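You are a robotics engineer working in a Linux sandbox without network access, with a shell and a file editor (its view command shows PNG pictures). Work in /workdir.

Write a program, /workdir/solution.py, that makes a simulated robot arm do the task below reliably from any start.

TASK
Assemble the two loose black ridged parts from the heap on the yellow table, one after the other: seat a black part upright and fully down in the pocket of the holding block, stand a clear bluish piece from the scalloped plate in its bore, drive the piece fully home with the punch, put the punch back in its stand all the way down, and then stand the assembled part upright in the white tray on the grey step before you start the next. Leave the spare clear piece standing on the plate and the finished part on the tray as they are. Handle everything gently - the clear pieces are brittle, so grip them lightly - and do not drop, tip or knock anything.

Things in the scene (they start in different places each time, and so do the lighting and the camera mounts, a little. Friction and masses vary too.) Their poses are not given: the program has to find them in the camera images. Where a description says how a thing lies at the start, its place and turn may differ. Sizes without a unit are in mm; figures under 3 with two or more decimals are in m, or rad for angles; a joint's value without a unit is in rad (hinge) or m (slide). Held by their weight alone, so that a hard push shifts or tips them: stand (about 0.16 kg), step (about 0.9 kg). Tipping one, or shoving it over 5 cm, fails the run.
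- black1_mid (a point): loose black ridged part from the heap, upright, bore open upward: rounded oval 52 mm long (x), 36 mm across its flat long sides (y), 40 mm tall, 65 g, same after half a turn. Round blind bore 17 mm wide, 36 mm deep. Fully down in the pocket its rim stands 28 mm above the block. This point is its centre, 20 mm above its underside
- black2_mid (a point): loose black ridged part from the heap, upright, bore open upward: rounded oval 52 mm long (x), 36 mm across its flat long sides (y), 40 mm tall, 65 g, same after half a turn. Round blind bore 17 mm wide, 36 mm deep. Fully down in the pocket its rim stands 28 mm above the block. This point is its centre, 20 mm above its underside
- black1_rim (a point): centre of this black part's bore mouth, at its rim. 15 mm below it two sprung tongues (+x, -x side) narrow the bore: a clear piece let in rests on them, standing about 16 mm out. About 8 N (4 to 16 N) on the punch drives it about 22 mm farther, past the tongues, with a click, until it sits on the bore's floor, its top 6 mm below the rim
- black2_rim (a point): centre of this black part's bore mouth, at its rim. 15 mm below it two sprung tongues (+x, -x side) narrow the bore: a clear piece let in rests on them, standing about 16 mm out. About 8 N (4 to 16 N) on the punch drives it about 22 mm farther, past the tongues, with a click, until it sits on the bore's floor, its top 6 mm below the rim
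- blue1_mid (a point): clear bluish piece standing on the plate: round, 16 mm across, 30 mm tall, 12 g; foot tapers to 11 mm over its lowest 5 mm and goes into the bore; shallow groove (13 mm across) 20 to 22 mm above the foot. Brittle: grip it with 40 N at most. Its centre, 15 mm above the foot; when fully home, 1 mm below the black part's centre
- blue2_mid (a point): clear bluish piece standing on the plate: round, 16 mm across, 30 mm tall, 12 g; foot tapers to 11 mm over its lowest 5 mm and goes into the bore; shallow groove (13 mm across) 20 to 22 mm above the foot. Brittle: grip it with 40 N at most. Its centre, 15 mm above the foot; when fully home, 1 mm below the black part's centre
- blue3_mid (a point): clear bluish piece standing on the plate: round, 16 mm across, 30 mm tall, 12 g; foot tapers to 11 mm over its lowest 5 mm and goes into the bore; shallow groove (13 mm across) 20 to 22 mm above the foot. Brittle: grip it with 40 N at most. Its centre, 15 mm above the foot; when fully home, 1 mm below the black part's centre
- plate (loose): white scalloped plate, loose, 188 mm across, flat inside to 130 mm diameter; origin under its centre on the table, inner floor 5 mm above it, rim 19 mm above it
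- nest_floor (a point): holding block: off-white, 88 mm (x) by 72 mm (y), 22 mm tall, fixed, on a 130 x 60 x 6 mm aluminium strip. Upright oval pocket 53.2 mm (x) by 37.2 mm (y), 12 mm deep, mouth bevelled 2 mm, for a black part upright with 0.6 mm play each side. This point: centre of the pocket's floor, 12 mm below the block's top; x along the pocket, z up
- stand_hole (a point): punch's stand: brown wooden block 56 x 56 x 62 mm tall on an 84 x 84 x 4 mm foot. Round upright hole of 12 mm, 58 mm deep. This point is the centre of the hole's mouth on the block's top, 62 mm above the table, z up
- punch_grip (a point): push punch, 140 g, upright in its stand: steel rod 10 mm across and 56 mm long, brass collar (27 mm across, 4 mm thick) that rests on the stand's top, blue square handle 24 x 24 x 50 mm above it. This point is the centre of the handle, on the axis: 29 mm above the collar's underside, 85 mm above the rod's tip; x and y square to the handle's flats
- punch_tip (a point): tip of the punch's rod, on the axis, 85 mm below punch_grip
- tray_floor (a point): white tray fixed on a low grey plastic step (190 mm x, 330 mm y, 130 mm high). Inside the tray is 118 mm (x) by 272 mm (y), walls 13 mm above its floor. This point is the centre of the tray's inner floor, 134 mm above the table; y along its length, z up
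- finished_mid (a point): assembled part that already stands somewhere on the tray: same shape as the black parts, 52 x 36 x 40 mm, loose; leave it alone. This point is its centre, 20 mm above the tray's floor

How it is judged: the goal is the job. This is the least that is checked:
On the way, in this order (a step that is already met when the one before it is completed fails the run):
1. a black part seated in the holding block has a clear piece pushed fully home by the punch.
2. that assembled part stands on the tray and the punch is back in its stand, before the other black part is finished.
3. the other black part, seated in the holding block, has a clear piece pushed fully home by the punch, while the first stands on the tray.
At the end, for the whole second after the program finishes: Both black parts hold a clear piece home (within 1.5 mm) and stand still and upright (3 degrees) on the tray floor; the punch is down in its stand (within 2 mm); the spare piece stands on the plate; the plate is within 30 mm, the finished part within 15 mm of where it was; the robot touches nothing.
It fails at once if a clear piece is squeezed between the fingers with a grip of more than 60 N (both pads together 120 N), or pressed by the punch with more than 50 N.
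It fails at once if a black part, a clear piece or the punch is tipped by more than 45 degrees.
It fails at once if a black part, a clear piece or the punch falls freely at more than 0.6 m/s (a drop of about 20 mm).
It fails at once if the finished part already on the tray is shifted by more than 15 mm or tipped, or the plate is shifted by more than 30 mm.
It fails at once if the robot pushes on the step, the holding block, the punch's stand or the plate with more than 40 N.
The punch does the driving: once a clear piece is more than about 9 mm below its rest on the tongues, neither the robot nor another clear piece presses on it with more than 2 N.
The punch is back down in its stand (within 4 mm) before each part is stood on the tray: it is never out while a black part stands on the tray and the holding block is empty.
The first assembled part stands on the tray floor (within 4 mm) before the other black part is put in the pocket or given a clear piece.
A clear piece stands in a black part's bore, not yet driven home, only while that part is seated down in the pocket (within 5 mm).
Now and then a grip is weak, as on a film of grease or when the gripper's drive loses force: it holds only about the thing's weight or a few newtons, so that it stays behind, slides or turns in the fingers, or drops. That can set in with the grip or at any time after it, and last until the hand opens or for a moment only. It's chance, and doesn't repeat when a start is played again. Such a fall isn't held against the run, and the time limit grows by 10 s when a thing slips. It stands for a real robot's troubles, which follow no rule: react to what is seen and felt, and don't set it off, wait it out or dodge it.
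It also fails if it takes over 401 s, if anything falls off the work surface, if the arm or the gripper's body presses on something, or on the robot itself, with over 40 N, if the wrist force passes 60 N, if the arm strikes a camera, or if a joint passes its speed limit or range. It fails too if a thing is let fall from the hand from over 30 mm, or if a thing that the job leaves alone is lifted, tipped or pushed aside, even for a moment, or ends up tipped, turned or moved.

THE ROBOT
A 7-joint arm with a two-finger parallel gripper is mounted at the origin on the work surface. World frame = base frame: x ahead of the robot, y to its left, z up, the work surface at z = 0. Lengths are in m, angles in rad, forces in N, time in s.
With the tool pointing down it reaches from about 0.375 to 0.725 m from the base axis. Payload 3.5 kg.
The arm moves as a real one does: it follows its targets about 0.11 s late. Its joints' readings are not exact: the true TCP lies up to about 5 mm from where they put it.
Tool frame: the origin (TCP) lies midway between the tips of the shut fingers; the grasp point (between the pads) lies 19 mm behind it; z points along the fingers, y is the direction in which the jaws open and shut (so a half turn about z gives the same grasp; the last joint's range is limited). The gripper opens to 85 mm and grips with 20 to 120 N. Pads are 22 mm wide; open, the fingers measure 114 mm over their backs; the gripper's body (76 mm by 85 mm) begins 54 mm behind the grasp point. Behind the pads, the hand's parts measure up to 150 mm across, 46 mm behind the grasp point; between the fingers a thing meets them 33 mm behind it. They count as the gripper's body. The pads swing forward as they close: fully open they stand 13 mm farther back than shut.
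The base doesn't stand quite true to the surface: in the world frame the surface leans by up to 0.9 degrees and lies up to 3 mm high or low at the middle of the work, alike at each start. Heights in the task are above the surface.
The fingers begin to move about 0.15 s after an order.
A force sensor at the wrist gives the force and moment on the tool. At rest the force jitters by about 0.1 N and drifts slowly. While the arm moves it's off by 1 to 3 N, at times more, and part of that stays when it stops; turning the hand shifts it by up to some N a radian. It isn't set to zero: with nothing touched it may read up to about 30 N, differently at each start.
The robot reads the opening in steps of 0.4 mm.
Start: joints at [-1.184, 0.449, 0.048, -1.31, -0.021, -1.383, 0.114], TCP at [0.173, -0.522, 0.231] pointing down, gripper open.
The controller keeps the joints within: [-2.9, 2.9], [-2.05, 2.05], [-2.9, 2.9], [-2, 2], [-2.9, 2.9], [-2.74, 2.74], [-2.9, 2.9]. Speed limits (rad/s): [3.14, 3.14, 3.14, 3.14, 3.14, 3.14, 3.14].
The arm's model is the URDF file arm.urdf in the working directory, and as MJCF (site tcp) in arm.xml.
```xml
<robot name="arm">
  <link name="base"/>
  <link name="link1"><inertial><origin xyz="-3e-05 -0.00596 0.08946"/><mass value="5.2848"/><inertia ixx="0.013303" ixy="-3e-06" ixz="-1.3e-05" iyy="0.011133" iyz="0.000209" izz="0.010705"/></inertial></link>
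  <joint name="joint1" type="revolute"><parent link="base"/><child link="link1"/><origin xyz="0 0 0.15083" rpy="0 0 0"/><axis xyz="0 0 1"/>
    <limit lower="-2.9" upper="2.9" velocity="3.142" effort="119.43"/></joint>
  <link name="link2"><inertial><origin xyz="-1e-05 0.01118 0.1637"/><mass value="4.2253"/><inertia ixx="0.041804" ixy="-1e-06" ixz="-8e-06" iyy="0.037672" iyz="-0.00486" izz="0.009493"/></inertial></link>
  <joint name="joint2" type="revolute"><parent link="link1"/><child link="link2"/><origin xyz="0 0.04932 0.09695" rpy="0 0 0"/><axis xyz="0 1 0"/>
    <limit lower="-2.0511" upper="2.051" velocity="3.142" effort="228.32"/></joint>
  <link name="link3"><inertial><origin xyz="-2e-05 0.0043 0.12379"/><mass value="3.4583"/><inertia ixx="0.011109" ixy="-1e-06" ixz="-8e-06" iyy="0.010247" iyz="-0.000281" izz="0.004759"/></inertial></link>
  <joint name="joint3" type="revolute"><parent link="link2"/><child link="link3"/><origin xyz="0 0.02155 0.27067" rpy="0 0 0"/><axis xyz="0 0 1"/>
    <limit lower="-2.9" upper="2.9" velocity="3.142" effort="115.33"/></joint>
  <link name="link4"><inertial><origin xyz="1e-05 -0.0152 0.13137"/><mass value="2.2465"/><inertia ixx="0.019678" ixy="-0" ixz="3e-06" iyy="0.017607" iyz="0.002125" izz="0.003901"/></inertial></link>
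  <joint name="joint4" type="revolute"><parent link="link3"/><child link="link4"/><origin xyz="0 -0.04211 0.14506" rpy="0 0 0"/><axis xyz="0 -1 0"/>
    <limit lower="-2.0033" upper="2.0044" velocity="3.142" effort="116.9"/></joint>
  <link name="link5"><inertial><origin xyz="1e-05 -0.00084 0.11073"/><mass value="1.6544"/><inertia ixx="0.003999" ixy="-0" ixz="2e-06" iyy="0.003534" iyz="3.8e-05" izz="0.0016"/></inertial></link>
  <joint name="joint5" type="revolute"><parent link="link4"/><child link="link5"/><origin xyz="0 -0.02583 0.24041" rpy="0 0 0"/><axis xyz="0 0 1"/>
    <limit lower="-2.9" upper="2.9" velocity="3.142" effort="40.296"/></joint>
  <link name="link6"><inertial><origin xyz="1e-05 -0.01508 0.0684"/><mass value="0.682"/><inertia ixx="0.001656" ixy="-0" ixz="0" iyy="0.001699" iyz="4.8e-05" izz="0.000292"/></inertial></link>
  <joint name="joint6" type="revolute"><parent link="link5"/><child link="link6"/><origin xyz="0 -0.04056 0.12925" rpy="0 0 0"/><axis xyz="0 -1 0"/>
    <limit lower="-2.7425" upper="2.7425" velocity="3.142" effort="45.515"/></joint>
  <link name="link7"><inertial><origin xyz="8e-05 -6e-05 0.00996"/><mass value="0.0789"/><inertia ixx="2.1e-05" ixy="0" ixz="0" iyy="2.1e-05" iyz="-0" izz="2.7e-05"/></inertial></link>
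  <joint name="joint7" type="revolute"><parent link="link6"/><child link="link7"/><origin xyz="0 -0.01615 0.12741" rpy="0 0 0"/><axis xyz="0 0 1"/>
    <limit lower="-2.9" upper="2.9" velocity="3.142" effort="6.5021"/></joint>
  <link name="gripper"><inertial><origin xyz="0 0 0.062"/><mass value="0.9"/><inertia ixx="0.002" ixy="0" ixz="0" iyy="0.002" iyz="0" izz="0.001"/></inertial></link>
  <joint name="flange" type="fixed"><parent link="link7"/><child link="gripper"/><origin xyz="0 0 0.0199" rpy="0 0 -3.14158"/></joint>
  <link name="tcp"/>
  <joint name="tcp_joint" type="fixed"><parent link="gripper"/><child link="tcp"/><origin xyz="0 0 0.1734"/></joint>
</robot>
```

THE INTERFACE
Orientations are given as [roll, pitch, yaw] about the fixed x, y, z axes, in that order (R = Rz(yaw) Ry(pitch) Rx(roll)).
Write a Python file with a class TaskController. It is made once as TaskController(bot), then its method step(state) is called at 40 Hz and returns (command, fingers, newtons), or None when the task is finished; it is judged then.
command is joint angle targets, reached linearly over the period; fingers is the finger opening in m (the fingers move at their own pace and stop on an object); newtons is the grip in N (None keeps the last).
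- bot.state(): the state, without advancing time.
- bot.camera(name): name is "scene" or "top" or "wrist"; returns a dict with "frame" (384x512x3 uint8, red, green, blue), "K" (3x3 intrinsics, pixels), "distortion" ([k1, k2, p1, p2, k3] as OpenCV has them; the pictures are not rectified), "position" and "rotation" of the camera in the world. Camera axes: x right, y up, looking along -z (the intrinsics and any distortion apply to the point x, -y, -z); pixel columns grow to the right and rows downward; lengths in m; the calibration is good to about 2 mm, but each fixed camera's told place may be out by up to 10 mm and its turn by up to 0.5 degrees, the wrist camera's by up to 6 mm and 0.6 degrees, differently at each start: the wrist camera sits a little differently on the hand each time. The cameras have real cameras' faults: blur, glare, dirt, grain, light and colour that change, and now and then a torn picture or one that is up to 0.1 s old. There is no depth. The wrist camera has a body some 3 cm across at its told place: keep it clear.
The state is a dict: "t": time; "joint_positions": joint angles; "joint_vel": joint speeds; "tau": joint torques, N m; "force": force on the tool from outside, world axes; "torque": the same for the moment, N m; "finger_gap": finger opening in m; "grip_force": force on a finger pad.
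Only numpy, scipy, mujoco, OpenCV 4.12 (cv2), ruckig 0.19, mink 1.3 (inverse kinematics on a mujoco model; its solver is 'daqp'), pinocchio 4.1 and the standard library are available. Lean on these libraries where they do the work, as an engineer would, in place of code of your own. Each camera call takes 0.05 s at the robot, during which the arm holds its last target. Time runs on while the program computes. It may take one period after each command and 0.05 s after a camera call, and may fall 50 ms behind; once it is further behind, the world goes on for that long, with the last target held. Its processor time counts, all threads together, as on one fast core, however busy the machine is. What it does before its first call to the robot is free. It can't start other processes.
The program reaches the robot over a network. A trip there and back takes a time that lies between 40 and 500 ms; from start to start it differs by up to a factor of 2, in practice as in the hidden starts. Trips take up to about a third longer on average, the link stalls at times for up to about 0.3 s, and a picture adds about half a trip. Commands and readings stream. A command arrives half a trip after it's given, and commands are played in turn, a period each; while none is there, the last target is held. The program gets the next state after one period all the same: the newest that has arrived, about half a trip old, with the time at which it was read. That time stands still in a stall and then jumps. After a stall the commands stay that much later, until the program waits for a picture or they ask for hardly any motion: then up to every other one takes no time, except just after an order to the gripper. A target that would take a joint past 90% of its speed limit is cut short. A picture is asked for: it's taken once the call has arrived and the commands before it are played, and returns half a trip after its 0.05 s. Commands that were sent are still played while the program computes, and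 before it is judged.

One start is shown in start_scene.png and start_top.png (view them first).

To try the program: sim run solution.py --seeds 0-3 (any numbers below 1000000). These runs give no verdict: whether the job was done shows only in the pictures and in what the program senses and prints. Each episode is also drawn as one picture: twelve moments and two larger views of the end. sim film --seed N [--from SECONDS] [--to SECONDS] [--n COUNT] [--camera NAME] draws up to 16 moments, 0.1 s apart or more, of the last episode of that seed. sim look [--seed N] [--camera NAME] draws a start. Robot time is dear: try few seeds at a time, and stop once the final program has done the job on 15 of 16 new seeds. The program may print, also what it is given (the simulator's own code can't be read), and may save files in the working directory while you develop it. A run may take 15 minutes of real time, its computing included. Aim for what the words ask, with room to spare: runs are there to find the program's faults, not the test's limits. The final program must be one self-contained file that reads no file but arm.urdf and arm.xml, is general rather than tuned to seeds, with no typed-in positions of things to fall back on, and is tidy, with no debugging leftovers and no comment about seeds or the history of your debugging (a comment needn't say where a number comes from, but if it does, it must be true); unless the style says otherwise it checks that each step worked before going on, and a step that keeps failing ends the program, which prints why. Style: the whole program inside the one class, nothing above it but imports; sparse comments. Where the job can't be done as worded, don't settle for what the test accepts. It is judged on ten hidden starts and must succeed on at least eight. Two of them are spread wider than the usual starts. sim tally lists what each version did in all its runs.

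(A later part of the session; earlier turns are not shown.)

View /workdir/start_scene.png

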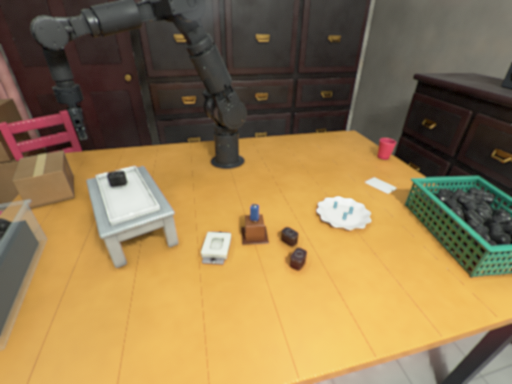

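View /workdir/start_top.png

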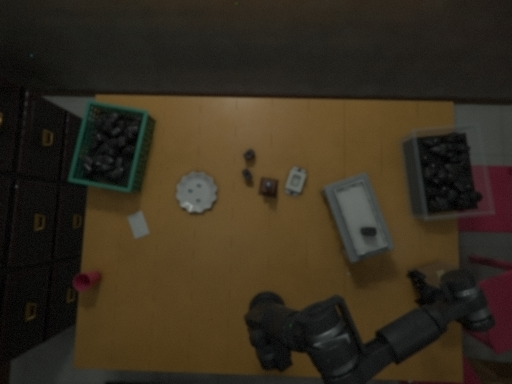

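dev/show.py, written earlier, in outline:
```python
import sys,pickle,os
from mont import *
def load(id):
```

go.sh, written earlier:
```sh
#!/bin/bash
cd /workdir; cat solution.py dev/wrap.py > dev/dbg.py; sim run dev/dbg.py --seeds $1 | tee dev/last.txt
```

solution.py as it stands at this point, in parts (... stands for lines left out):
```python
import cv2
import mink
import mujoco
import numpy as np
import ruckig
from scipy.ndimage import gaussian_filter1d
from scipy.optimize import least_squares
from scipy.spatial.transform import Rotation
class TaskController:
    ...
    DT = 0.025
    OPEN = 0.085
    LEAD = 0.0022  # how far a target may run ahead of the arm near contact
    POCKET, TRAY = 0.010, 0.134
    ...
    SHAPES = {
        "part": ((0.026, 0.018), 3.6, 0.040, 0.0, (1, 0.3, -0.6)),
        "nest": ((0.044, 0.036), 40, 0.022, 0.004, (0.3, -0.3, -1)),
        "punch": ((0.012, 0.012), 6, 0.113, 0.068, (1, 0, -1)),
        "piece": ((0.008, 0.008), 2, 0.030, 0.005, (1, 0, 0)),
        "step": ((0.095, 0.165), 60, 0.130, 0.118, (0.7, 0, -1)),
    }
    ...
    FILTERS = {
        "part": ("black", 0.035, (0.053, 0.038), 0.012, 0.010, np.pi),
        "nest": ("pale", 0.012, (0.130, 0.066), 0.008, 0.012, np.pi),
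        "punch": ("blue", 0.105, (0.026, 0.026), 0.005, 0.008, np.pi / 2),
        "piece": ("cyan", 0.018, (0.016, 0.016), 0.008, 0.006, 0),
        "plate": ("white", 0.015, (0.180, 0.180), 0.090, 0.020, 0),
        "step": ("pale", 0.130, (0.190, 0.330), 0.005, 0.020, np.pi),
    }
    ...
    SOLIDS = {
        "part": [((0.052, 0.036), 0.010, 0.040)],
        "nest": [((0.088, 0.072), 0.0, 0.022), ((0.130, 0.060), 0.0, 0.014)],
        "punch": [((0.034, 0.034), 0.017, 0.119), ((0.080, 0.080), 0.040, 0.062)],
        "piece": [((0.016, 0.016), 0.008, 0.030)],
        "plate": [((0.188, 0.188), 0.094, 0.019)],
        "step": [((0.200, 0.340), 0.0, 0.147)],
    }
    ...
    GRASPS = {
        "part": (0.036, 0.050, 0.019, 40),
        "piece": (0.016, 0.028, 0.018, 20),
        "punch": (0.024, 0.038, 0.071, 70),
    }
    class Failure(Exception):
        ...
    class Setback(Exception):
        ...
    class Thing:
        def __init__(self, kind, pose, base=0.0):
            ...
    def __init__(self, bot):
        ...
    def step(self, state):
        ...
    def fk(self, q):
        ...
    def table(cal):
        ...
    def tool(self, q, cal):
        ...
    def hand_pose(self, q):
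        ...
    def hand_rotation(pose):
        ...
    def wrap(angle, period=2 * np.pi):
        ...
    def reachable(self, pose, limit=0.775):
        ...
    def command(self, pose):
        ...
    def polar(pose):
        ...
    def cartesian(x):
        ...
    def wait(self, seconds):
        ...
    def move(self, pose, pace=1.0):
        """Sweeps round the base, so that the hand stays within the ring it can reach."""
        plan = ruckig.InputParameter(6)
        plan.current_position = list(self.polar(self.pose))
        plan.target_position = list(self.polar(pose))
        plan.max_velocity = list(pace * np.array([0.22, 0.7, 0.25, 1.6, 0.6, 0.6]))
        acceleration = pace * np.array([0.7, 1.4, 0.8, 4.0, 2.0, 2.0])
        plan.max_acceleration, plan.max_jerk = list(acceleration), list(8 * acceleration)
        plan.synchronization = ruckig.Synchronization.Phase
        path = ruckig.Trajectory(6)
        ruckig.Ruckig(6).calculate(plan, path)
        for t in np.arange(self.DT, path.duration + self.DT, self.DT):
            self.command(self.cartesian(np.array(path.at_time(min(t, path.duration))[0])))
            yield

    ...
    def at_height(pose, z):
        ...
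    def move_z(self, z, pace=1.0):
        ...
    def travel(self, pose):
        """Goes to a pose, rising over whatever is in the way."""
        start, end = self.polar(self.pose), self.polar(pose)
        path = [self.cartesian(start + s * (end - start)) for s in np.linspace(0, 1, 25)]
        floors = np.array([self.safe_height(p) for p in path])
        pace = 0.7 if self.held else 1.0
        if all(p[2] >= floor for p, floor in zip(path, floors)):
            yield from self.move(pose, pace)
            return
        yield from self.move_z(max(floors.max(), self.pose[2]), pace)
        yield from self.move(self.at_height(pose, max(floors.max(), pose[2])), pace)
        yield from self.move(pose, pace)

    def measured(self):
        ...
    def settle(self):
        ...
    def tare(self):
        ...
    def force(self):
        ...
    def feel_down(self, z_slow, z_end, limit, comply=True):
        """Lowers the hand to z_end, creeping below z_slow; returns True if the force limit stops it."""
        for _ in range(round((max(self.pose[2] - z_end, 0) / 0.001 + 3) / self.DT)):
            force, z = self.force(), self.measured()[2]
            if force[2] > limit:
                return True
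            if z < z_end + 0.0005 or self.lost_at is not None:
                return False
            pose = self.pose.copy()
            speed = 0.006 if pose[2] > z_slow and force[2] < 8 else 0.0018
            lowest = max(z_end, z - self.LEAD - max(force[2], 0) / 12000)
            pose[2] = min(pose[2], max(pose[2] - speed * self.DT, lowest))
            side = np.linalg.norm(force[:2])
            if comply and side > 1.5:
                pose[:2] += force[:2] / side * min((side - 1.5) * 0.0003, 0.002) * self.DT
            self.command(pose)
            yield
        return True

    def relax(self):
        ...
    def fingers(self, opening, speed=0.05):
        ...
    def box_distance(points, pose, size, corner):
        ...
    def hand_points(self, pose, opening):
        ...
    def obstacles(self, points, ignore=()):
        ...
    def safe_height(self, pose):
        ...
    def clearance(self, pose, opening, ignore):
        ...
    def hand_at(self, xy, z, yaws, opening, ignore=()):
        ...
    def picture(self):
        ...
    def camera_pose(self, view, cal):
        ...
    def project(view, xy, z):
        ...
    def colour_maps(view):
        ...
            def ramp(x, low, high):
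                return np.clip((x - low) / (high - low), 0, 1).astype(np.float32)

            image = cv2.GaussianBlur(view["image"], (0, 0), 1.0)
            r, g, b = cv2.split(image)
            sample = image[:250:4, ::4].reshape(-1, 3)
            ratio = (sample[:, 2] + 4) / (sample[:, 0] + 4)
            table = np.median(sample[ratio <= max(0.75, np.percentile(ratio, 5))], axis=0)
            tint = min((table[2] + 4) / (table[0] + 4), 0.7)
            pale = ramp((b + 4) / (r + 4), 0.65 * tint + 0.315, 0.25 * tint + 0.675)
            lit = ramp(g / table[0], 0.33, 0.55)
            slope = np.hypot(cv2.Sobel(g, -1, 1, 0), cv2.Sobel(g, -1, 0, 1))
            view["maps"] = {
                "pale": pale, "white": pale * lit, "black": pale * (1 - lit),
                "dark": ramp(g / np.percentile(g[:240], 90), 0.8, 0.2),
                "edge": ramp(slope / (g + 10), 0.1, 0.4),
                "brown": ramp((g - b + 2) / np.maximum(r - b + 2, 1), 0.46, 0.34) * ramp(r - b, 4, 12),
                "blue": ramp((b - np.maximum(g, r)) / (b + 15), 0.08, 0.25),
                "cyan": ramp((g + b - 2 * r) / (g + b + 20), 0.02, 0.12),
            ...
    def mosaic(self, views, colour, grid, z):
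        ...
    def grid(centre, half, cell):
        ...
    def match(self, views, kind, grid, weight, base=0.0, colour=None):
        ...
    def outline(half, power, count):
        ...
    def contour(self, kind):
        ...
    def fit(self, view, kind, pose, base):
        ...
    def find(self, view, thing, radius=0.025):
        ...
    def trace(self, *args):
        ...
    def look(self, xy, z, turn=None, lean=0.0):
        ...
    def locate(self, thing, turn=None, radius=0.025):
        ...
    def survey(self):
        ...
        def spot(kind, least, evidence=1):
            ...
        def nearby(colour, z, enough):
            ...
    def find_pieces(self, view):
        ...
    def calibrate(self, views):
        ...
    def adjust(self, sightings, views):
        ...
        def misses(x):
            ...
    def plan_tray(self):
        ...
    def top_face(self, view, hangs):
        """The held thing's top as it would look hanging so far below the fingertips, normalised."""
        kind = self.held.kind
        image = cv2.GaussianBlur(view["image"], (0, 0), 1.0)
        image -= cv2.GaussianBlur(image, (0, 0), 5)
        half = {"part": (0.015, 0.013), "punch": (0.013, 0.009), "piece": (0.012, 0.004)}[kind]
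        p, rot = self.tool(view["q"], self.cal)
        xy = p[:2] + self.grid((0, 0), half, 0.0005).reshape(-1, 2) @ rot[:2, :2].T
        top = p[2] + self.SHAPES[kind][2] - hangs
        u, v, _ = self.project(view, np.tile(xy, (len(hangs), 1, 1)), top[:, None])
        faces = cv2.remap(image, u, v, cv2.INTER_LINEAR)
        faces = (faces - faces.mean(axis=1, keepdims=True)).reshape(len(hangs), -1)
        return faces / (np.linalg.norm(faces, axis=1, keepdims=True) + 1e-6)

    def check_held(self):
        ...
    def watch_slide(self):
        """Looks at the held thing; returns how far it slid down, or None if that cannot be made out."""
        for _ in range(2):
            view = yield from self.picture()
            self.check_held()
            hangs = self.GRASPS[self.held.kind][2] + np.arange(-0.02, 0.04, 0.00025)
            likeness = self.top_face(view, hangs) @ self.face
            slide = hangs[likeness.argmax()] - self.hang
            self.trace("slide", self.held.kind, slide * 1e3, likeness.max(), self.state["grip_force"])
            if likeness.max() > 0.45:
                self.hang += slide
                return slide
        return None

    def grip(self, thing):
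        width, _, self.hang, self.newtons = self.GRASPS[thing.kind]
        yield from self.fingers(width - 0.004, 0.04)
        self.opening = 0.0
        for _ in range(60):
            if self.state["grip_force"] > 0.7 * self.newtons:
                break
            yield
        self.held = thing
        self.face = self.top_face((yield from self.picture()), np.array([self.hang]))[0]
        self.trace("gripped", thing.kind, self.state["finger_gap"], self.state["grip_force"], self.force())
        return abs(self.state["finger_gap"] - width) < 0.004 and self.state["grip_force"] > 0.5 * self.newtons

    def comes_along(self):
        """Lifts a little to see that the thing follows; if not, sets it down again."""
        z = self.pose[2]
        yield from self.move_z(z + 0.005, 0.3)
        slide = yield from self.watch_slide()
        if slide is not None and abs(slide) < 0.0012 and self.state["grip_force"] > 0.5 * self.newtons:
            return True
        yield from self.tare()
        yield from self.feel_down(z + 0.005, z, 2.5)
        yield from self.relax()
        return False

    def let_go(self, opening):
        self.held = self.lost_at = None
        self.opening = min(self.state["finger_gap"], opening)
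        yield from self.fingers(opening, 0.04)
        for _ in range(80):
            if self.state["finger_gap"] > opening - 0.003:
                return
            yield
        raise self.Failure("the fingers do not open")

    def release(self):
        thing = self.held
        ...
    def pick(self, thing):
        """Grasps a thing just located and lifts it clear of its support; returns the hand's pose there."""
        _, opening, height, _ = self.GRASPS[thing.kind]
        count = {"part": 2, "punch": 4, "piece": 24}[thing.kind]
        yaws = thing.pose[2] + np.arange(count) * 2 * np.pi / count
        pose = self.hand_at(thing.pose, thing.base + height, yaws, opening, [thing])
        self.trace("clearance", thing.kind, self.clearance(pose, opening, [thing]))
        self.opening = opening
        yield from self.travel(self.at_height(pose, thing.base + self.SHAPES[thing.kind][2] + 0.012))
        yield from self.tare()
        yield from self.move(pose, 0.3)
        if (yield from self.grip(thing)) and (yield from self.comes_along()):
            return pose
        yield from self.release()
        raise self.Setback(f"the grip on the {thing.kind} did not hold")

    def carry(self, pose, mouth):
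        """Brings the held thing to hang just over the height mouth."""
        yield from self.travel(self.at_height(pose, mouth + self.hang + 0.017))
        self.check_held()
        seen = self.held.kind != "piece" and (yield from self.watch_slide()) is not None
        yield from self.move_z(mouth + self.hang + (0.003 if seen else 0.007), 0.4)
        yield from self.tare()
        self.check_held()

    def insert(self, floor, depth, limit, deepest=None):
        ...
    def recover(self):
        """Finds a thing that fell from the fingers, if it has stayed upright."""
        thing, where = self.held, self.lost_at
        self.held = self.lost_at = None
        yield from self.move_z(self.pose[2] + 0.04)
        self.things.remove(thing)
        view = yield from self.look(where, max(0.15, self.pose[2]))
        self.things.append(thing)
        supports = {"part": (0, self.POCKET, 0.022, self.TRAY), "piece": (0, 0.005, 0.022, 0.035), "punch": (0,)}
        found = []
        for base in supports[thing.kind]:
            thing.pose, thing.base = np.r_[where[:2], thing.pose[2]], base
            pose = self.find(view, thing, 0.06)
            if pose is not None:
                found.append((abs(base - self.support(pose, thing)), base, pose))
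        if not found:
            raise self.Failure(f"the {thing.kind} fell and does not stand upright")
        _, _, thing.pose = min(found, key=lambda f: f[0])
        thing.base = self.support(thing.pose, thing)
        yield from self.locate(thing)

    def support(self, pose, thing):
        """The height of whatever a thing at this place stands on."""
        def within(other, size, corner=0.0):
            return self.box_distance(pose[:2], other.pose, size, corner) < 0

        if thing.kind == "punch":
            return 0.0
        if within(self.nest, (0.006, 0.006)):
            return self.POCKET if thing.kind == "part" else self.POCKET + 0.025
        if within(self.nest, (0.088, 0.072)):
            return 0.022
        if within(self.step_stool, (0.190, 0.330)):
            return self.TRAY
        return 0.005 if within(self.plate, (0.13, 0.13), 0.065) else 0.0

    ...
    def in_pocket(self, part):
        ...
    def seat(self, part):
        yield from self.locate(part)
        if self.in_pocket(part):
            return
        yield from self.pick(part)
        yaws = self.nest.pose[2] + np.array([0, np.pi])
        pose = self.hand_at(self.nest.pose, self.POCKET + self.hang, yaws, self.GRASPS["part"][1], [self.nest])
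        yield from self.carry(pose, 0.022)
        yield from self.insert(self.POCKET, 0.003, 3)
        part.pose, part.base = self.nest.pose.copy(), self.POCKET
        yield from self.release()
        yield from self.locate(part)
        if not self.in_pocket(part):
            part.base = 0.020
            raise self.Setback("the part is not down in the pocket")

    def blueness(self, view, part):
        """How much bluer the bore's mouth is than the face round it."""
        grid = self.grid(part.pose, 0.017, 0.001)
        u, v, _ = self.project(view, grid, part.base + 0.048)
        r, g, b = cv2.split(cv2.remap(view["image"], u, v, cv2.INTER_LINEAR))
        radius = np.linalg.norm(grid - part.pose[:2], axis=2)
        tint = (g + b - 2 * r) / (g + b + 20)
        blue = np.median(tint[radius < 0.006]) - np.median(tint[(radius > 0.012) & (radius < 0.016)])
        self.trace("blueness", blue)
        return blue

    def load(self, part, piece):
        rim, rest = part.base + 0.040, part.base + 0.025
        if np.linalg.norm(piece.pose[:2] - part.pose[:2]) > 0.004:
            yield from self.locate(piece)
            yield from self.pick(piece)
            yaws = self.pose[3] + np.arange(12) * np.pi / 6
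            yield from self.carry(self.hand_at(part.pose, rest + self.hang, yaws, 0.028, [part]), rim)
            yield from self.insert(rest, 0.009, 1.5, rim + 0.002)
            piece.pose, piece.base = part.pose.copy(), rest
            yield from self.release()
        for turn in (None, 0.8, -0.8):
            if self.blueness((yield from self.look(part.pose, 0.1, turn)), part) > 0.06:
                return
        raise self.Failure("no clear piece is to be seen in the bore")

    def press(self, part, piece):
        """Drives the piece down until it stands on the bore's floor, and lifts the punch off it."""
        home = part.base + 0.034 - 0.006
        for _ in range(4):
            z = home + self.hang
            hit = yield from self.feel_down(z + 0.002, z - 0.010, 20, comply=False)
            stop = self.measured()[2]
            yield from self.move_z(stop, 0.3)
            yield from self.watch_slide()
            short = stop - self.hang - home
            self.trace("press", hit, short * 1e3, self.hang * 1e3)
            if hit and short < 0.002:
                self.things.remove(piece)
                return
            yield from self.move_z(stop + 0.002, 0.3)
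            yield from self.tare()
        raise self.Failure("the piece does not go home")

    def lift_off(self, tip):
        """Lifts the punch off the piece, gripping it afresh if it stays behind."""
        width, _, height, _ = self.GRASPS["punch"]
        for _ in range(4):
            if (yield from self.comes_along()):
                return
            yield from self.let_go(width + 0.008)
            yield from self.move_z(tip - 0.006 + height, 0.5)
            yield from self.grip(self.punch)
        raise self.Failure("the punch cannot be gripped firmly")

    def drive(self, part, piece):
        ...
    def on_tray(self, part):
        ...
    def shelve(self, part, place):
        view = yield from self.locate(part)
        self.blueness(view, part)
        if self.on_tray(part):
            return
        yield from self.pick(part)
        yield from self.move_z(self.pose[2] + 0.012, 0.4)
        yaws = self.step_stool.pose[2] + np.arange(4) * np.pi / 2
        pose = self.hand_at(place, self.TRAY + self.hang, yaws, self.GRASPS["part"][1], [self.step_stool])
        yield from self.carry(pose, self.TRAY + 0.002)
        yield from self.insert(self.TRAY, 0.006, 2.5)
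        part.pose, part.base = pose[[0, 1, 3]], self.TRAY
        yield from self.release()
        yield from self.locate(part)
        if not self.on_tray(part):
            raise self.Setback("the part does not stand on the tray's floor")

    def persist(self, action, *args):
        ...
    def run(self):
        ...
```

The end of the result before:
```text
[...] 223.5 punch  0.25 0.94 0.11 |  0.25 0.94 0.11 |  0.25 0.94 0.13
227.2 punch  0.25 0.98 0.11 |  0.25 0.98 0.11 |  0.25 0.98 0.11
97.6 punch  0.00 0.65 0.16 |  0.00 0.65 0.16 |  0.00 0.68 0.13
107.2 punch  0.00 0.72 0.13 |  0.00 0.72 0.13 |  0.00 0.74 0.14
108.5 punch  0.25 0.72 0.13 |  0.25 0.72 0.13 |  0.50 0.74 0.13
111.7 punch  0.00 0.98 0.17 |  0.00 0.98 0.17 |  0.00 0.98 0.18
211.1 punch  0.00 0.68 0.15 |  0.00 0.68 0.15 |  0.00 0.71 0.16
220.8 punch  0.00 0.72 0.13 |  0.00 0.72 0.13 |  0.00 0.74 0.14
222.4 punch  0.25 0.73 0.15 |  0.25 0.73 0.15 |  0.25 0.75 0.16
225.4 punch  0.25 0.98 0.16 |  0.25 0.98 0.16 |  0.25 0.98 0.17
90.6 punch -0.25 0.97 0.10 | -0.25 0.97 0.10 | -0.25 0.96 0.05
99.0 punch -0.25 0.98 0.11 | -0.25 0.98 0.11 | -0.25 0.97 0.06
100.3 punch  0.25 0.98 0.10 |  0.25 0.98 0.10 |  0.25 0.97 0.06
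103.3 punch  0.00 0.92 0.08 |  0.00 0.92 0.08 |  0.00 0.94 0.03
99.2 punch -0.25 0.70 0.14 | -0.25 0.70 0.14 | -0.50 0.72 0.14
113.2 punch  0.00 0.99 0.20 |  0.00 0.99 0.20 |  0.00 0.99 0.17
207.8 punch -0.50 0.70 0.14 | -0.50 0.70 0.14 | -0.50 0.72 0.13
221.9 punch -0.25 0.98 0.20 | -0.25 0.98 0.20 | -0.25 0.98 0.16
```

```bash
cd /workdir; cat > dev/ed.py <<'E'
class Ed:
    def __init__(s): s.s=open('/workdir/solution.py').read()
    def rep(s,a,b):
        assert s.s.count(a)==1,(s.s.count(a),a)
        s.s=s.s.replace(a,b)
    def between(s,a,b,new):
        i=s.s.index(a); j=s.s.index(b,i) if b else len(s.s)
        s.s=s.s[:i]+new+s.s[j:]
    def save(s): open('/workdir/solution.py','w').write(s.s)
E
cd dev; python - <<'E'
from ed import *
e=Ed()
e.rep('''        plan.max_acceleration, plan.max_jerk = list(acceleration), list(8 * acceleration)
        plan.synchronization = ruckig.Synchronization.Phase
        path = ruckig.Trajectory(6)
        ruckig.Ruckig(6).calculate(plan, path)
''','''        plan.max_acceleration = list(acceleration)
        plan.synchronization = ruckig.Synchronization.Phase
        path = ruckig.Trajectory(6)
        for sharpness in (8.37, 7.91, 7.43):  # ruckig can fail on the border between two profiles
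            plan.max_jerk = list(sharpness * acceleration)
            try:
                ruckig.Ruckig(6).calculate(plan, path)
                break
            except ruckig.RuckigError:
                continue
        else:
            raise self.Failure("no trajectory found")
''')
e.rep("pace = 0.7 if self.held","pace = 0.8 if self.held")
e.rep('''            lowest = max(z_end, z - self.LEAD - max(force[2], 0) / 12000)
            pose[2] = min(pose[2], max(pose[2] - speed * self.DT, lowest))
''','''            advance = np.clip(pose[2] - z + self.LEAD, 0.0012 * self.DT, speed * self.DT)
            pose[2] = max(pose[2] - advance, z_end - 0.0005)
''')
e.rep('''        for _ in range(round((max(self.pose[2] - z_end, 0) / 0.001 + 3) / self.DT)):''','''        for _ in range(round((max(self.pose[2] - z_end, 0) / 0.001 + 3) / self.DT)):''')
e.rep('''            self.command(pose)
            yield
        return True
''','''            self.command(pose)
            yield
        return False
''')
e.rep('"part": (0.015, 0.013), "punch"','"part": (0.031, 0.008), "punch"')
e.rep('''            hangs = self.GRASPS[self.held.kind][2] + np.arange(-0.02, 0.04, 0.00025)
''','''            hangs = np.arange(self.GRASPS[self.held.kind][2] - 0.015, self.SHAPES[self.held.kind][2], 0.00025)
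''')
e.rep("if likeness.max() > 0.45:","if likeness.max() > 0.42:")
e.between("    def comes_along(","    def let_go(",'''    def comes_along(self, doubt):
        """Lifts a little to see that the thing follows; if not, sets it down again."""
        z = self.pose[2]
        yield from self.move_z(z + 0.005, 0.3)
        slide = yield from self.watch_slide()
        if doubt:
            follows = slide is not None and abs(slide) < 0.0015 and self.state["grip_force"] > 0.6 * self.newtons
        else:
            follows = slide is None or slide < 0.002
        if not follows:
            yield from self.tare()
            yield from self.feel_down(z + 0.005, z, 2.5)
            yield from self.relax()
        return follows

''')
e.rep("and (yield from self.comes_along()):\n            return pose","and (yield from self.comes_along(doubt=True)):\n            return pose")
e.rep("if (yield from self.comes_along()):","if (yield from self.comes_along(doubt=False)):")
e.rep('''self.state["grip_force"] > 0.5 * self.newtons

''','''self.state["grip_force"] > 0.6 * self.newtons

''')
e.rep('''            self.check_held()
            if not hit or short < depth:
                return
''','''            self.check_held()
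            if hit and short > depth and self.held.kind != "piece":
                short -= (yield from self.watch_slide()) or 0
            if not hit or short < depth:
                return
''')
e.rep("self.insert(self.POCKET, 0.003, 3)","self.insert(self.POCKET, 0.007, 3)")
e.rep("self.insert(rest, 0.009, 1.5, rim + 0.002)","self.insert(rest, 0.010, 1.5, rim + 0.0015)")
e.rep('''        for _ in range(4):
            z = home + self.hang
            hit = yield from self.feel_down(z + 0.002, z - 0.010, 20, comply=False)''','''        for limit in (20, 24, 28, 30):
            z = home + self.hang
            hit = yield from self.feel_down(z + 0.002, z - 0.010, limit, comply=False)''')
e.rep("if hit and short < 0.002:","if hit and short < 0.0035:")
e.rep('''        yield from self.carry(pose, self.TRAY + 0.002)
        yield from self.insert(self.TRAY, 0.006, 2.5)
''','''        yield from self.carry(pose, self.TRAY + 0.003)
        z = self.TRAY + self.hang
        hit = yield from self.feel_down(z + 0.003, z - 0.008, 2.5)
        self.trace("tray", hit, (self.measured()[2] - z) * 1e3)
        yield from self.relax()
        self.check_held()
''')
e.rep('''        self.held = self.lost_at = None
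        yield from self.move_z(self.pose[2] + 0.04)
''','''        self.held = self.lost_at = None
        self.trace("lost at", where * 1e3, self.hang)
        yield from self.move_z(self.pose[2] + 0.04)
        if thing.kind == "punch":
            yield from self.locate(thing)
            return
        if thing.kind == "piece" and np.linalg.norm(where[:2] - self.nest.pose[:2]) < 0.01:
            if self.blueness((yield from self.look(self.nest.pose, 0.1))) > 0.12:
                thing.pose, thing.base = self.nest.pose.copy(), self.POCKET + 0.025
                return
''')
e.rep(''', "piece": (0, 0.005, 0.022, 0.035), "punch": (0,)}''',''', "piece": (0, 0.005, 0.022)}''')
e.rep('''        if thing.kind == "punch":
            return 0.0
        if within(self.nest, (0.006, 0.006)):
            return self.POCKET if thing.kind == "part" else self.POCKET + 0.025
''','''        if within(self.nest, (0.006, 0.006)):
            return self.POCKET
''')
e.s=e.s.replace("self.support(pose, thing)","self.support(pose)").replace("self.support(thing.pose, thing)","self.support(thing.pose)").replace("def support(self, pose, thing)","def support(self, pose)")
e.between("    def blueness(","        r, g, b = cv2.split(cv2.remap",'''    def blueness(self, view):
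        """How much bluer the seated part's bore is than the face round it: a piece standing out shows."""
        grid = self.grid(self.nest.pose, 0.017, 0.001)
        u, v, _ = self.project(view, grid, self.POCKET + 0.048)
''')
e.rep("radius = np.linalg.norm(grid - part.pose[:2], axis=2)","radius = np.linalg.norm(grid - self.nest.pose[:2], axis=2)")
e.rep("self.blueness((yield from self.look(part.pose, 0.1, turn)), part) > 0.06","self.blueness((yield from self.look(part.pose, 0.1, turn))) > 0.12")
e.rep('''        view = yield from self.locate(part)
        self.blueness(view, part)
''','''        yield from self.locate(part)
''')
e.save()
E
cd ..; mkdir -p data/old; mv data/r_* data/old; time dev/go.sh 4-7 | grep -v "^seed.*drawn"
```

```text
seed 4: ran (241.12 s, 2.81 s of it while the program computed)
  peaks (forces smoothed over 0.04 s; joint_speed as a share of its limit): {'wrist_N': 24.17, 'joint_speed': 0.73}
  printed:
    id 98028
    44 s: the grip on the part did not hold
    Done at 240 s
seed 5: ran (267.62 s, 3.33 s of it while the program computed)
  peaks (forces smoothed over 0.04 s; joint_speed as a share of its limit): {'wrist_N': 22.13, 'joint_speed': 0.69}
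  printed:
    id 19149
    69 s: the grip on the piece did not hold
    183 s: the grip on the piece did not hold
    Done at 266 s
seed 6: ran (251.34 s, 3.27 s of it while the program computed)
  peaks (forces smoothed over 0.04 s; joint_speed as a share of its limit): {'wrist_N': 21.8, 'joint_speed': 0.68}
  printed:
    id 43621
    144 s: the grip on the part did not hold
    231 s: the grip on the part did not hold
    Done at 250 s
seed 7: ran (65.01 s, 2.02 s of it while the program computed)
  peaks (forces smoothed over 0.04 s; joint_speed as a share of its limit): {'wrist_N': 9.86, 'joint_speed': 0.67}
  printed:
    id 23331
    Stopped at 63 s: the piece is not to be seen where it should be
4 run

real	7m34.010s
user	0m0.033s
sys	0m0.022s
```

```bash
cd /workdir; for i in 98028 19149 43621; do echo == $i; grep -B2 "SETBACK" data/r_$i.txt; grep "cal \|insert\|press\|tray\|stand\|blue" data/r_$i.txt; done; cat data/r_23331.txt; cd dev; python show.py 23331 8 70
```

View /workdir/m.png

```text
== 98028
37.6 clearance part 0.02366
42.2 gripped part 0.03577 5.558 [-0.12 -0.22 -0.35]
43.7 SETBACK the grip on the part did not hold
31.3 cal 28 0.08097 [-1.64 -1.11 -5.71  4.7   0.98  0.42  0.01  6.09 -0.9  -3.36  2.38 -0.63 -0.17 -0.68  8.94 -3.32]
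34.8 tray 0.04441
59.4 insert part (0, 0) True 0.2194 [0. 0.] [-0.01  0.41  3.17]
82.1 insert piece (0, 0) True -0.7108 [0. 0.] [-0.67  0.03  1.51]
85.3 blueness 0.4567
105.9 press True 0.8322 70.75
114.0 insert punch (0, 0) False 2.38 [0. 0.] [-0.21  0.25 -0.24]
118.1 stand True [0.03 0.12 0.23] [0.06 0.17 3.47]
138.3 tray True -1.271
158.2 insert part (0, 0) True 0.7591 [0. 0.] [-0.73  0.11  3.36]
181.0 insert piece (0, 0) True -2.033 [0. 0.] [-0.48 -0.17  1.71]
184.2 blueness 0.4618
204.3 press True 0.8439 70.75
212.3 insert punch (0, 0) False 2.466 [0. 0.] [-0.03  0.13 -0.4 ]
216.2 stand True [0.03 0.16 0.24] [-0.16  0.27  3.08]
236.5 tray True -1.249
== 19149
61.4 clearance piece 0.0184
67.4 gripped piece 0.0157 0.4509 [ 0.08  0.07 -0.  ]
68.9 SETBACK the grip on the piece did not hold
--
175.9 clearance piece 0.03295
181.2 gripped piece 0.01533 5.05 [-0.17  0.11  0.21]
182.6 SETBACK the grip on the piece did not hold
32.1 cal 31 0.06958 [-4.39 -3.08 -3.74  1.75  1.75 -8.82  0.    1.92  0.59 -4.06  2.79 -1.28 -1.35  1.25  7.98 -4.37]
36.2 tray 0.05005
55.0 insert part (0, 0) True 0.1956 [0. 0.] [-1.1   0.26  6.21]
87.2 insert piece (0, 0) False -1.012 [0. 0.] [ 0.11 -0.08 -0.26]
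90.6 blueness 0.5902
113.1 press True 0.2331 70.75
121.7 insert punch (0, 0) False 2.445 [0. 0.] [-0.35  0.19  0.22]
126.0 stand True [ 0.05 -0.    0.21] [-0.18 -0.37  3.91]
147.3 tray True -0.6846
169.7 insert part (0, 0) True -0.1722 [0. 0.] [-0.35 -0.04  3.03]
200.8 insert piece (0, 0) True 0.2831 [0. 0.] [ 0.04 -0.09  1.67]
204.1 blueness 0.6499
226.9 press True 0.2512 70.75
235.6 insert punch (0, 0) False 2.49 [0. 0.] [-0.17 -0.11 -0.01]
239.9 stand True [0.01 0.08 0.23] [-0.03  0.34  3.02]
262.6 tray True -0.522
== 43621
138.6 gripped part 0.0354 40.18 [-0.24  0.41  6.52]
139.7 slide part 3 0.9513 42.29
143.5 SETBACK the grip on the part did not hold
--
224.4 gripped part 0.03504 40.87 [0.28 0.27 8.52]
225.7 slide part 1.5 0.7445 39.93
230.5 SETBACK the grip on the part did not hold
30.5 cal 29 0.0697 [-0.62 -3.44  3.35  5.21  3.67 -1.49  0.01  0.6  -1.19 -3.99  3.   -1.14 -0.66  0.48 11.6  -8.81]
34.1 tray 0.05581
50.4 insert part (0, 0) True 0.8033 [0. 0.] [-0.05  0.19  3.68]
72.8 insert piece (0, 0) False -1.286 [0. 0.] [0.05 0.05 0.19]
75.8 blueness 0.4215
96.2 press True 0.6791 70.75
104.3 insert punch (0, 0) False 2.426 [0. 0.] [ 0.18  0.07 -0.23]
108.3 stand True [-0.01  0.09  0.23] [ 0.09 -0.11  3.05]
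127.2 tray True -0.1956
157.9 insert part (0, 0) True 0.7897 [0. 0.] [-0.52  0.09  3.28]
179.7 insert piece (0, 0) True -1.018 [0. 0.] [-0.39 -0.24  1.55]
182.9 blueness 0.4116
203.7 press True 0.7062 70.75
211.5 insert punch (0, 0) False 2.447 [0. 0.] [-0.03 -0.19  0.36]
215.5 stand True [0.   0.09 0.24] [-0.17  0.16  4.  ]
246.6 tray True 0.6674
9.3 spot step [ 0.54 -0.33  1.88] 0.8765
9.3 spot plate [0.39 0.28 0.  ] 0.8065
9.3 spot nest [ 0.56 -0.03  2.83] 0.7179
9.3 spot punch [ 0.72 -0.    0.52] 0.4741
9.3 spot part [0.48 0.08 0.94] 0.7903
9.3 spot part [0.63 0.1  2.93] 0.6446
32.1 find piece 0.432 0.3438 0.2031 [-2.27 -6.64 -0.  ]
32.1 find piece 0.3305 0.3906 0.3906 [-1.27  1.26 -0.  ]
32.1 find piece 0.3654 0.3281 0.4688 [-2.78 -2.51  0.  ]
32.1 find piece 0.37 0.3438 0.3281 [ 0.02 -1.91  0.  ]
32.1 find piece 0.4564 0.2812 0.3594 [ 0.04 -1.66  0.  ]
32.1 find piece 0.3797 0.2969 0.4062 [ 0.79  0.37 -0.  ]
32.1 find part 0.8665 0.9423 0.9423 [0.28 1.86 0.45]
32.1 find part 0.8803 0.9038 0.9038 [2.94 1.61 1.13]
32.1 find punch 0.631 1 1 [ 1.35  2.26 -1.6 ]
32.1 find nest 0.7466 0.99 0.99 [ 1.62 -1.11  2.44]
32.1 find nest 0.759 0.79 0.79 [ 1.21 -1.51  2.31]
32.1 find nest 0.7153 0.78 0.78 [-1.49  1.17  2.51]
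32.1 find nest 0.7424 0.88 0.87 [2.61 3.17 2.52]
32.1 find nest 0.75 0.98 0.98 [2.72 2.6  2.4 ]
32.1 cal 17 0.08772 [-0.95  0.84  0.5   7.89 -1.96 -0.46  0.02 -0.39 -2.37 -4.19  2.9  -1.13  0.12  1.62  9.17 -3.74]
35.4 step 0.7812 [-0.18  2.86  2.12]
35.4 finished [ 0.6  -0.3   1.57] 0.6806
35.4 tray 0.05494
37.9 find part 0.8658 0.8558 0.8462 [ 0.07  0.06 -0.13]
37.9 clearance part 0.03531
43.4 gripped part 0.03504 40.7 [-0.09  0.66  9.78]
44.6 slide part 0.25 0.9799 39.84
47.5 slide part -0.5 0.7942 39.86
52.8 insert part (0, 0) True 0.5203 [0. 0.] [-0.44 -0.05  3.23]
56.1 find part 0.7592 0.8558 0.8558 [ 0.01 -0.03 -0.02]
58.8 find piece 0.4519 0.2969 0.1875 [-0.65 -7.09 -0.  ]
59.6 find piece 0.454 0.3281 0.2188 [ 0.25 -7.08 -0.  ]
61.1 find piece 0.4469 0.3281 0.2031 [ 0.17 -6.96  0.  ]
63.6 find piece 0.4493 0.3281 0.375 [-2.12 -7.98 -0.  ]
```

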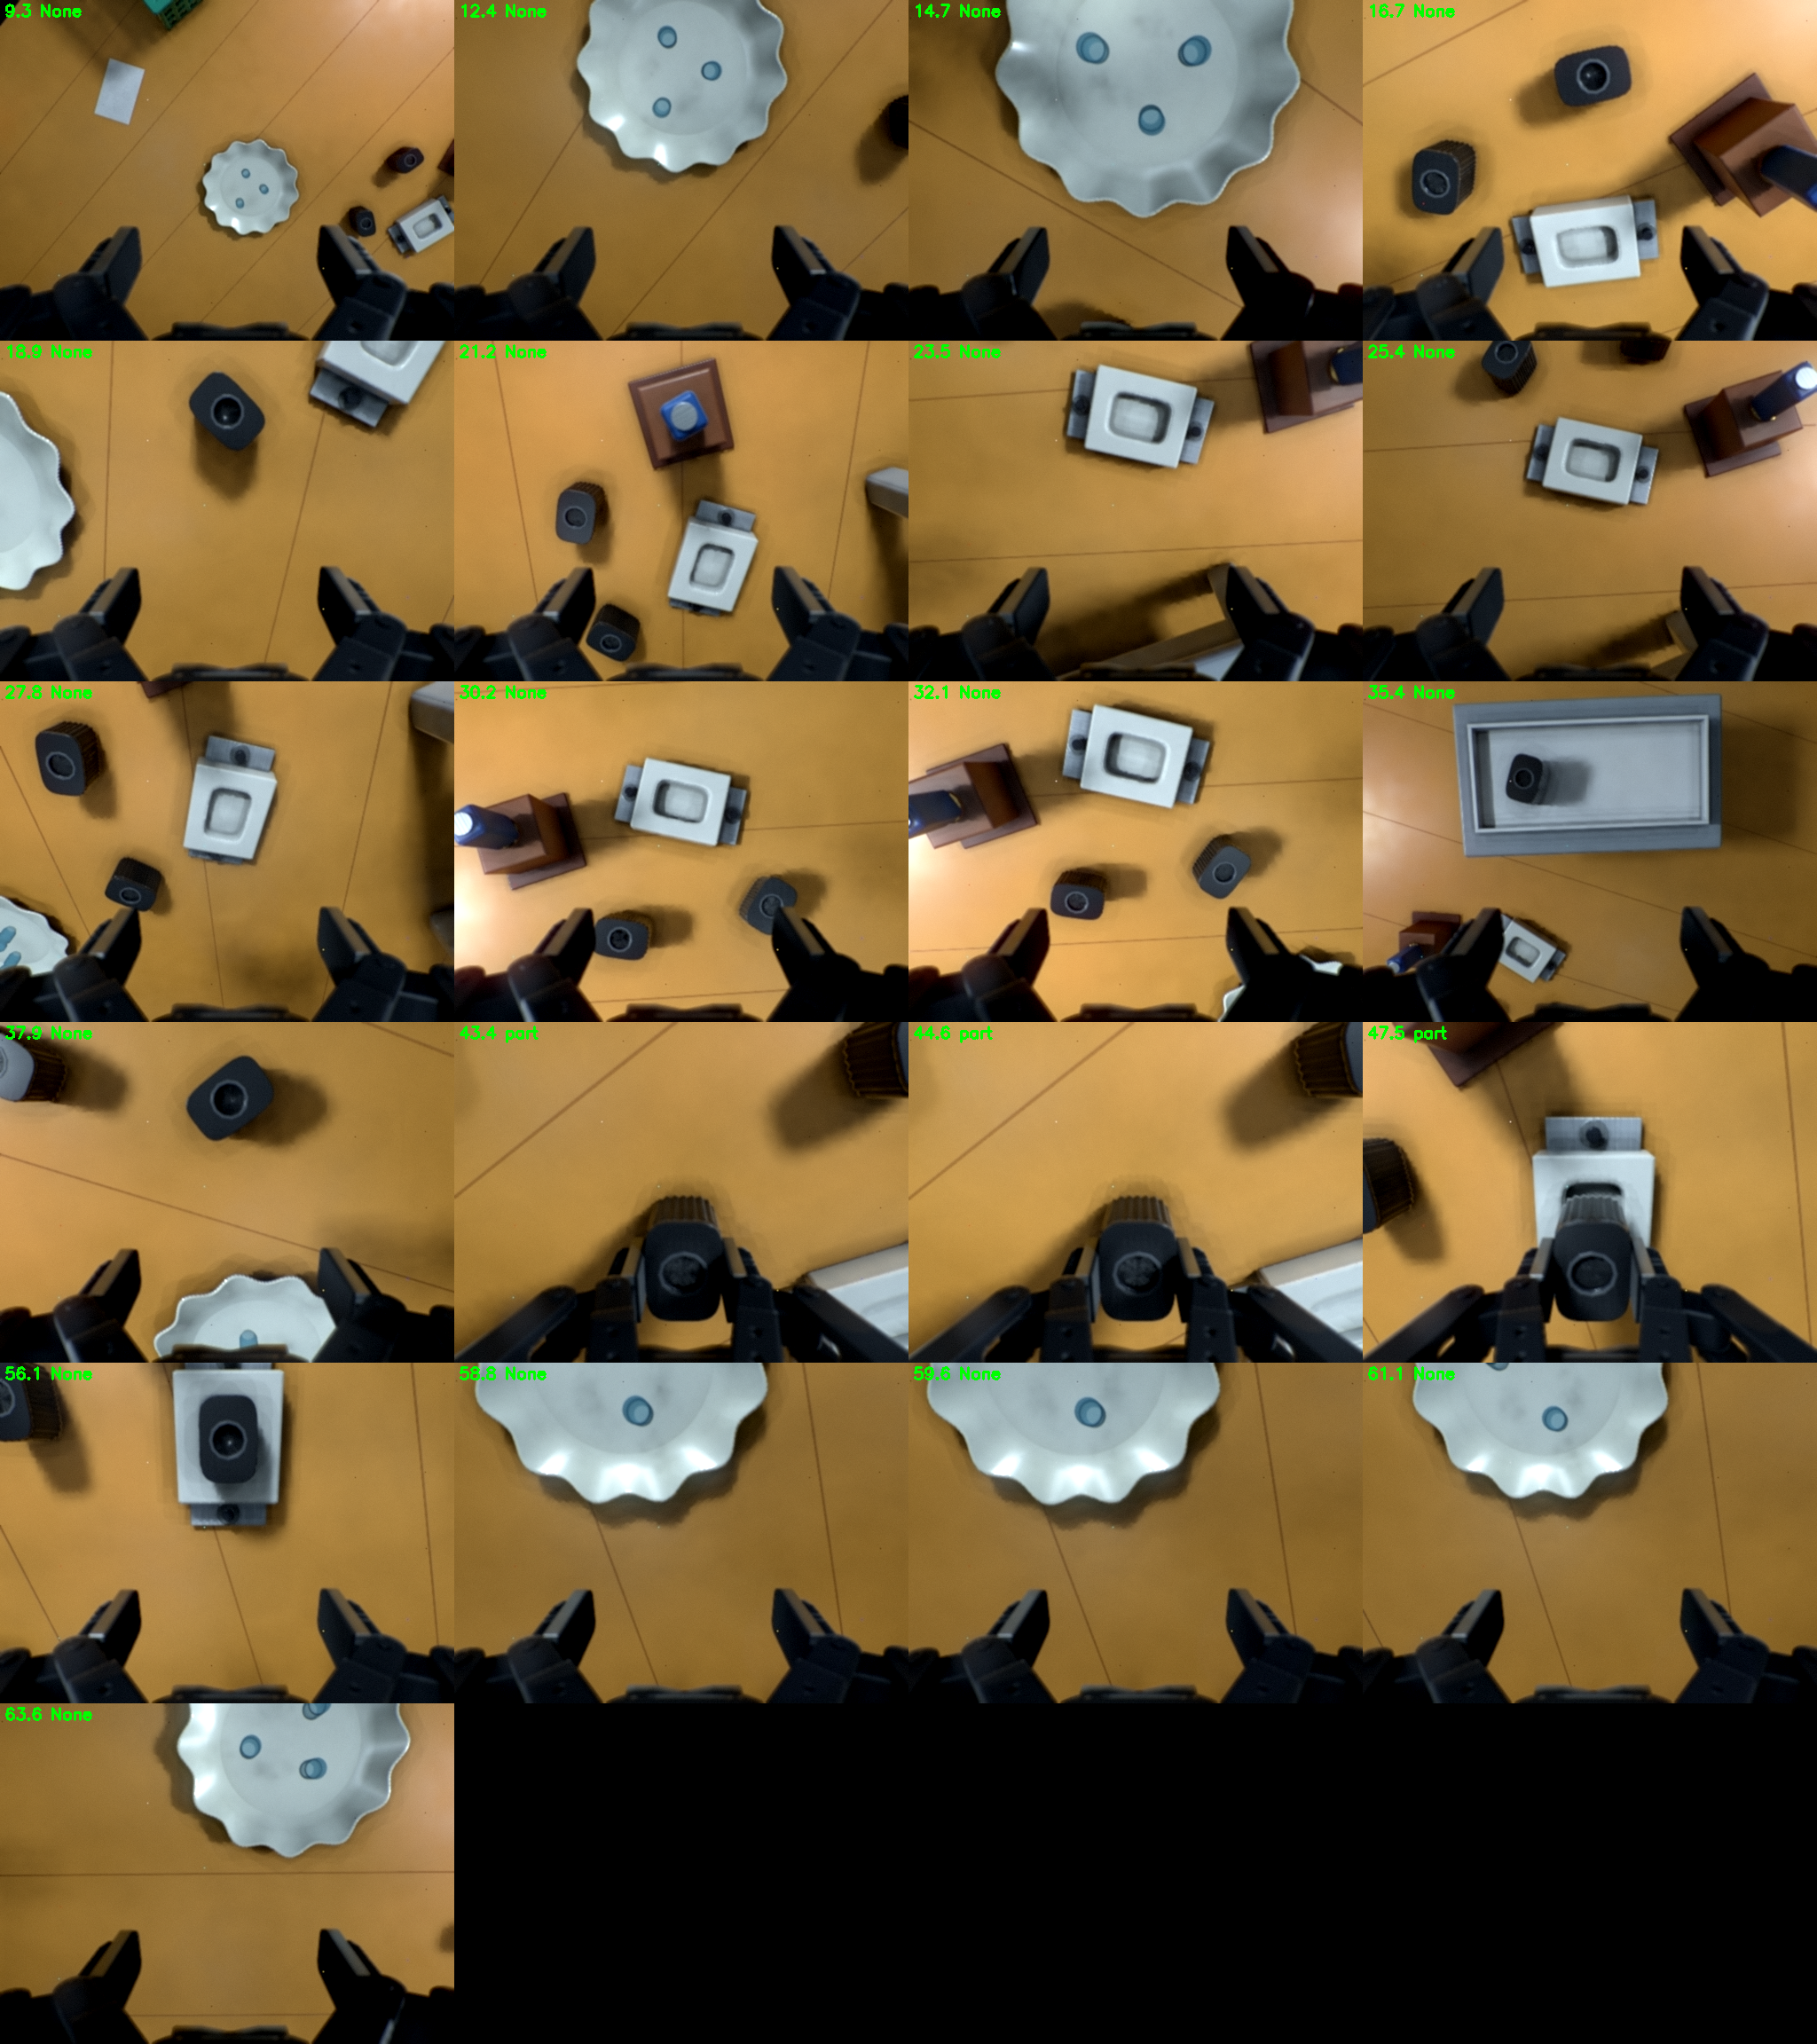

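```bash
cd /workdir/dev; python - <<'E'
from ed import *
e=Ed()
e.rep('''"cyan": ramp((g + b - 2 * r) / (g + b + 20), 0.02, 0.12),''','''"cyan": ramp(cv2.morphologyEx((g + b - 2 * r) / (g + b + 20), cv2.MORPH_TOPHAT, np.ones((55, 55))),
                             0.04, 0.16),''')
e.save()
E
mv ../data/old/r_{3241,43373,12462,39376}.pkl ../data/
cat > replay.py <<'E'
import sys,glob; sys.path.insert(0,'..')
from show import *
import os; os.chdir('/workdir')
from solution import TaskController as T
np.set_printoptions(precision=2,suppress=True,linewidth=170)
class Bot:
    def state(s): return dict(t=0,joint_positions=np.array([-1.18,.45,.05,-1.31,-.02,-1.38,.11]),finger_gap=.085,force=np.zeros(3))
class R(T):
    def move(s,pose,pace=1): s.pose=pose; yield
    def travel(s,pose): s.pose=pose; yield
    def trace(s,*a): s.msg.append(a)
    def picture(s):
        yield
        p=next(s.P); v={k:p[k] for k in ('K','distortion','q','mount')}; v['image']=s.spoil(p['frame'].astype(np.float32))
        v['p'],v['R']=s.camera_pose(v,s.cal); return v
def run(P,spoil):
    c=R(Bot()); c.P=iter(P); c.spoil=spoil; c.msg=[]
    def job():
        v=yield from c.survey(); yield from c.calibrate(v); c.places=yield from c.plan_tray()
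    try:
        for _ in job(): pass
    except c.Failure as e: c.fail=str(e)
    else: c.fail=None
    return c
if __name__=='__main__':
  rng=np.random.default_rng(int(sys.argv[1])); n=int(sys.argv[2])
  for f in sorted(glob.glob('data/r_*.pkl')):
    id=f[7:-4]
    if sys.argv[3:] and id not in sys.argv[3:]: continue
    L,P=load(id); c0=run(P,lambda x:x)
    print(id,c0.fail,'spot',[round(float(m[3]),2) for m in c0.msg if m[0]=='spot'],'minfind',np.round(min(max(m[3:5]) for m in c0.msg if m[0]=='find'),2),[m[1:3] for m in c0.msg if m[0]=='cal'])
    for k in range(n):
        g=np.exp(rng.normal(0,.08,3)+rng.uniform(-.45,.25)); gam=np.exp(rng.normal(0,.12)); ns=rng.uniform(0,4); bl=rng.uniform(.3,1.1); hz=rng.uniform(0,15)
        c=run(P,lambda x:np.clip(cv2.GaussianBlur(255*(x/255)**gam*g+hz,(0,0),bl)+rng.normal(0,ns,x.shape),0,255).astype(np.float32))
        err=max(min(np.linalg.norm(t.pose[:2]-u.pose[:2]) for u in c.things if u.kind==t.kind) for t in c0.things if t.kind not in('plate','step') and t.base<.1) if not c.fail else -1
        if c.fail or err>.0012: print('   ',c.fail,round(err*1e3,1),g,round(gam,2),round(ns,1),round(bl,1),[(m[1],round(float(m[3]),2)) for m in c.msg if m[0]=='spot'])
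E
python replay.py 0 6
python - <<'E'
from show import *
import glob
for f in sorted(glob.glob('/workdir/data/r_*.pkl')):
    L,P=load(f.split('_')[-1][:-4])
    on=(L[:,13]==0); idx=np.flatnonzero(np.diff(on*1))
    for a,b in zip(idx[::2]+1,idx[1::2]):
        S=L[a:b]; g=S[:,12]; med=np.median(g); k=np.argmax(g>0.8*med); lo=np.flatnonzero(g[k:]<0.8*med)+k
        if len(lo): print(f[-10:],'grip',round(S[k,0],1),'len',round(S[-1,0]-S[k,0],1),'med',round(med),'dip at',(S[lo[[0,-1]],0]-S[k,0]).round(2),g[lo].min().round(1))
E
```

```text
12462 None spot [0.84, 0.83, 0.74, 0.24, 0.58, 0.55] minfind 0.78 [(25, np.float64(0.05996856915881478))]
    None 4.0 [0.78 0.99 0.79] 1.06 3.2 0.6 [('step', 0.84), ('plate', 0.82), ('nest', 0.74), ('punch', 0.14), ('part', 0.61), ('part', 0.58)]
19149 None spot [0.93, 0.85, 0.72, 0.47, 0.58, 0.57] minfind 0.56 [(31, np.float64(0.06958275680191121))]
    None 5.6 [0.76 0.69 0.75] 0.92 2.1 0.6 [('step', 0.93), ('plate', 0.84), ('nest', 0.72), ('punch', 0.43), ('part', 0.61), ('part', 0.58)]
    None 5.5 [0.72 0.67 0.84] 0.91 1.8 0.8 [('step', 0.92), ('plate', 0.82), ('nest', 0.69), ('punch', 0.59), ('part', 0.64), ('part', 0.57)]
    None 5.7 [1.   0.88 0.9 ] 0.78 2.0 0.6 [('step', 0.93), ('plate', 0.85), ('nest', 0.74), ('punch', 0.35), ('part', 0.6), ('part', 0.52)]
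    None 1.4 [0.74 0.61 0.65] 0.95 0.8 1.0 [('step', 0.93), ('plate', 0.86), ('nest', 0.74), ('punch', 0.33), ('part', 0.61), ('part', 0.59)]
    None 5.0 [0.89 0.85 0.92] 0.93 1.9 0.8 [('step', 0.93), ('plate', 0.84), ('nest', 0.72), ('punch', 0.48), ('part', 0.57), ('part', 0.56)]
23331 None spot [0.88, 0.81, 0.72, 0.47, 0.79, 0.64] minfind 0.78 [(28, np.float64(0.08382727387223177))]
3241 None spot [0.95, 0.82, 0.79, 0.22, 0.65, 0.62] minfind 0.61 [(26, np.float64(0.06283451285582685))]
39376 None spot [0.87, 0.83, 0.77, 0.48, 0.66, 0.65] minfind 0.61 [(24, np.float64(0.05879328092727264))]
43373 None spot [0.95, 0.8, 0.72, 0.35, 0.69, 0.47] minfind 0.65 [(24, np.float64(0.06574030505861463))]
    fewer than three pieces found on the plate -1000.0 [1.37 0.98 1.32] 0.82 2.7 0.4 [('step', 0.7), ('plate', 0.68), ('nest', 0.46), ('punch', 0.27), ('part', 0.34), ('part', 0.16)]
43621 None spot [0.92, 0.69, 0.72, 0.43, 0.69, 0.64] minfind 0.76 [(29, np.float64(0.06969913482348059))]
98028 None spot [0.89, 0.86, 0.75, 0.3, 0.64, 0.59] minfind 0.65 [(28, np.float64(0.08097073926349915))]
    no punch found on the table -1000.0 [0.87 1.05 0.91] 0.82 0.9 0.8 [('step', 0.87), ('plate', 0.84), ('nest', 0.73), ('punch', 0.03)]
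_19149.pkl grip 188.2 len 12.7 med 20 dip at [4.1 4.1] 1.0
_43373.pkl grip 148.1 len 4.5 med 43 dip at [1.52 1.54] 8.4
_43621.pkl grip 137.7 len 4.3 med 42 dip at [1.09 1.56] 4.3
_43621.pkl grip 223.7 len 5.3 med 40 dip at [4.48 5.27] 12.1
```

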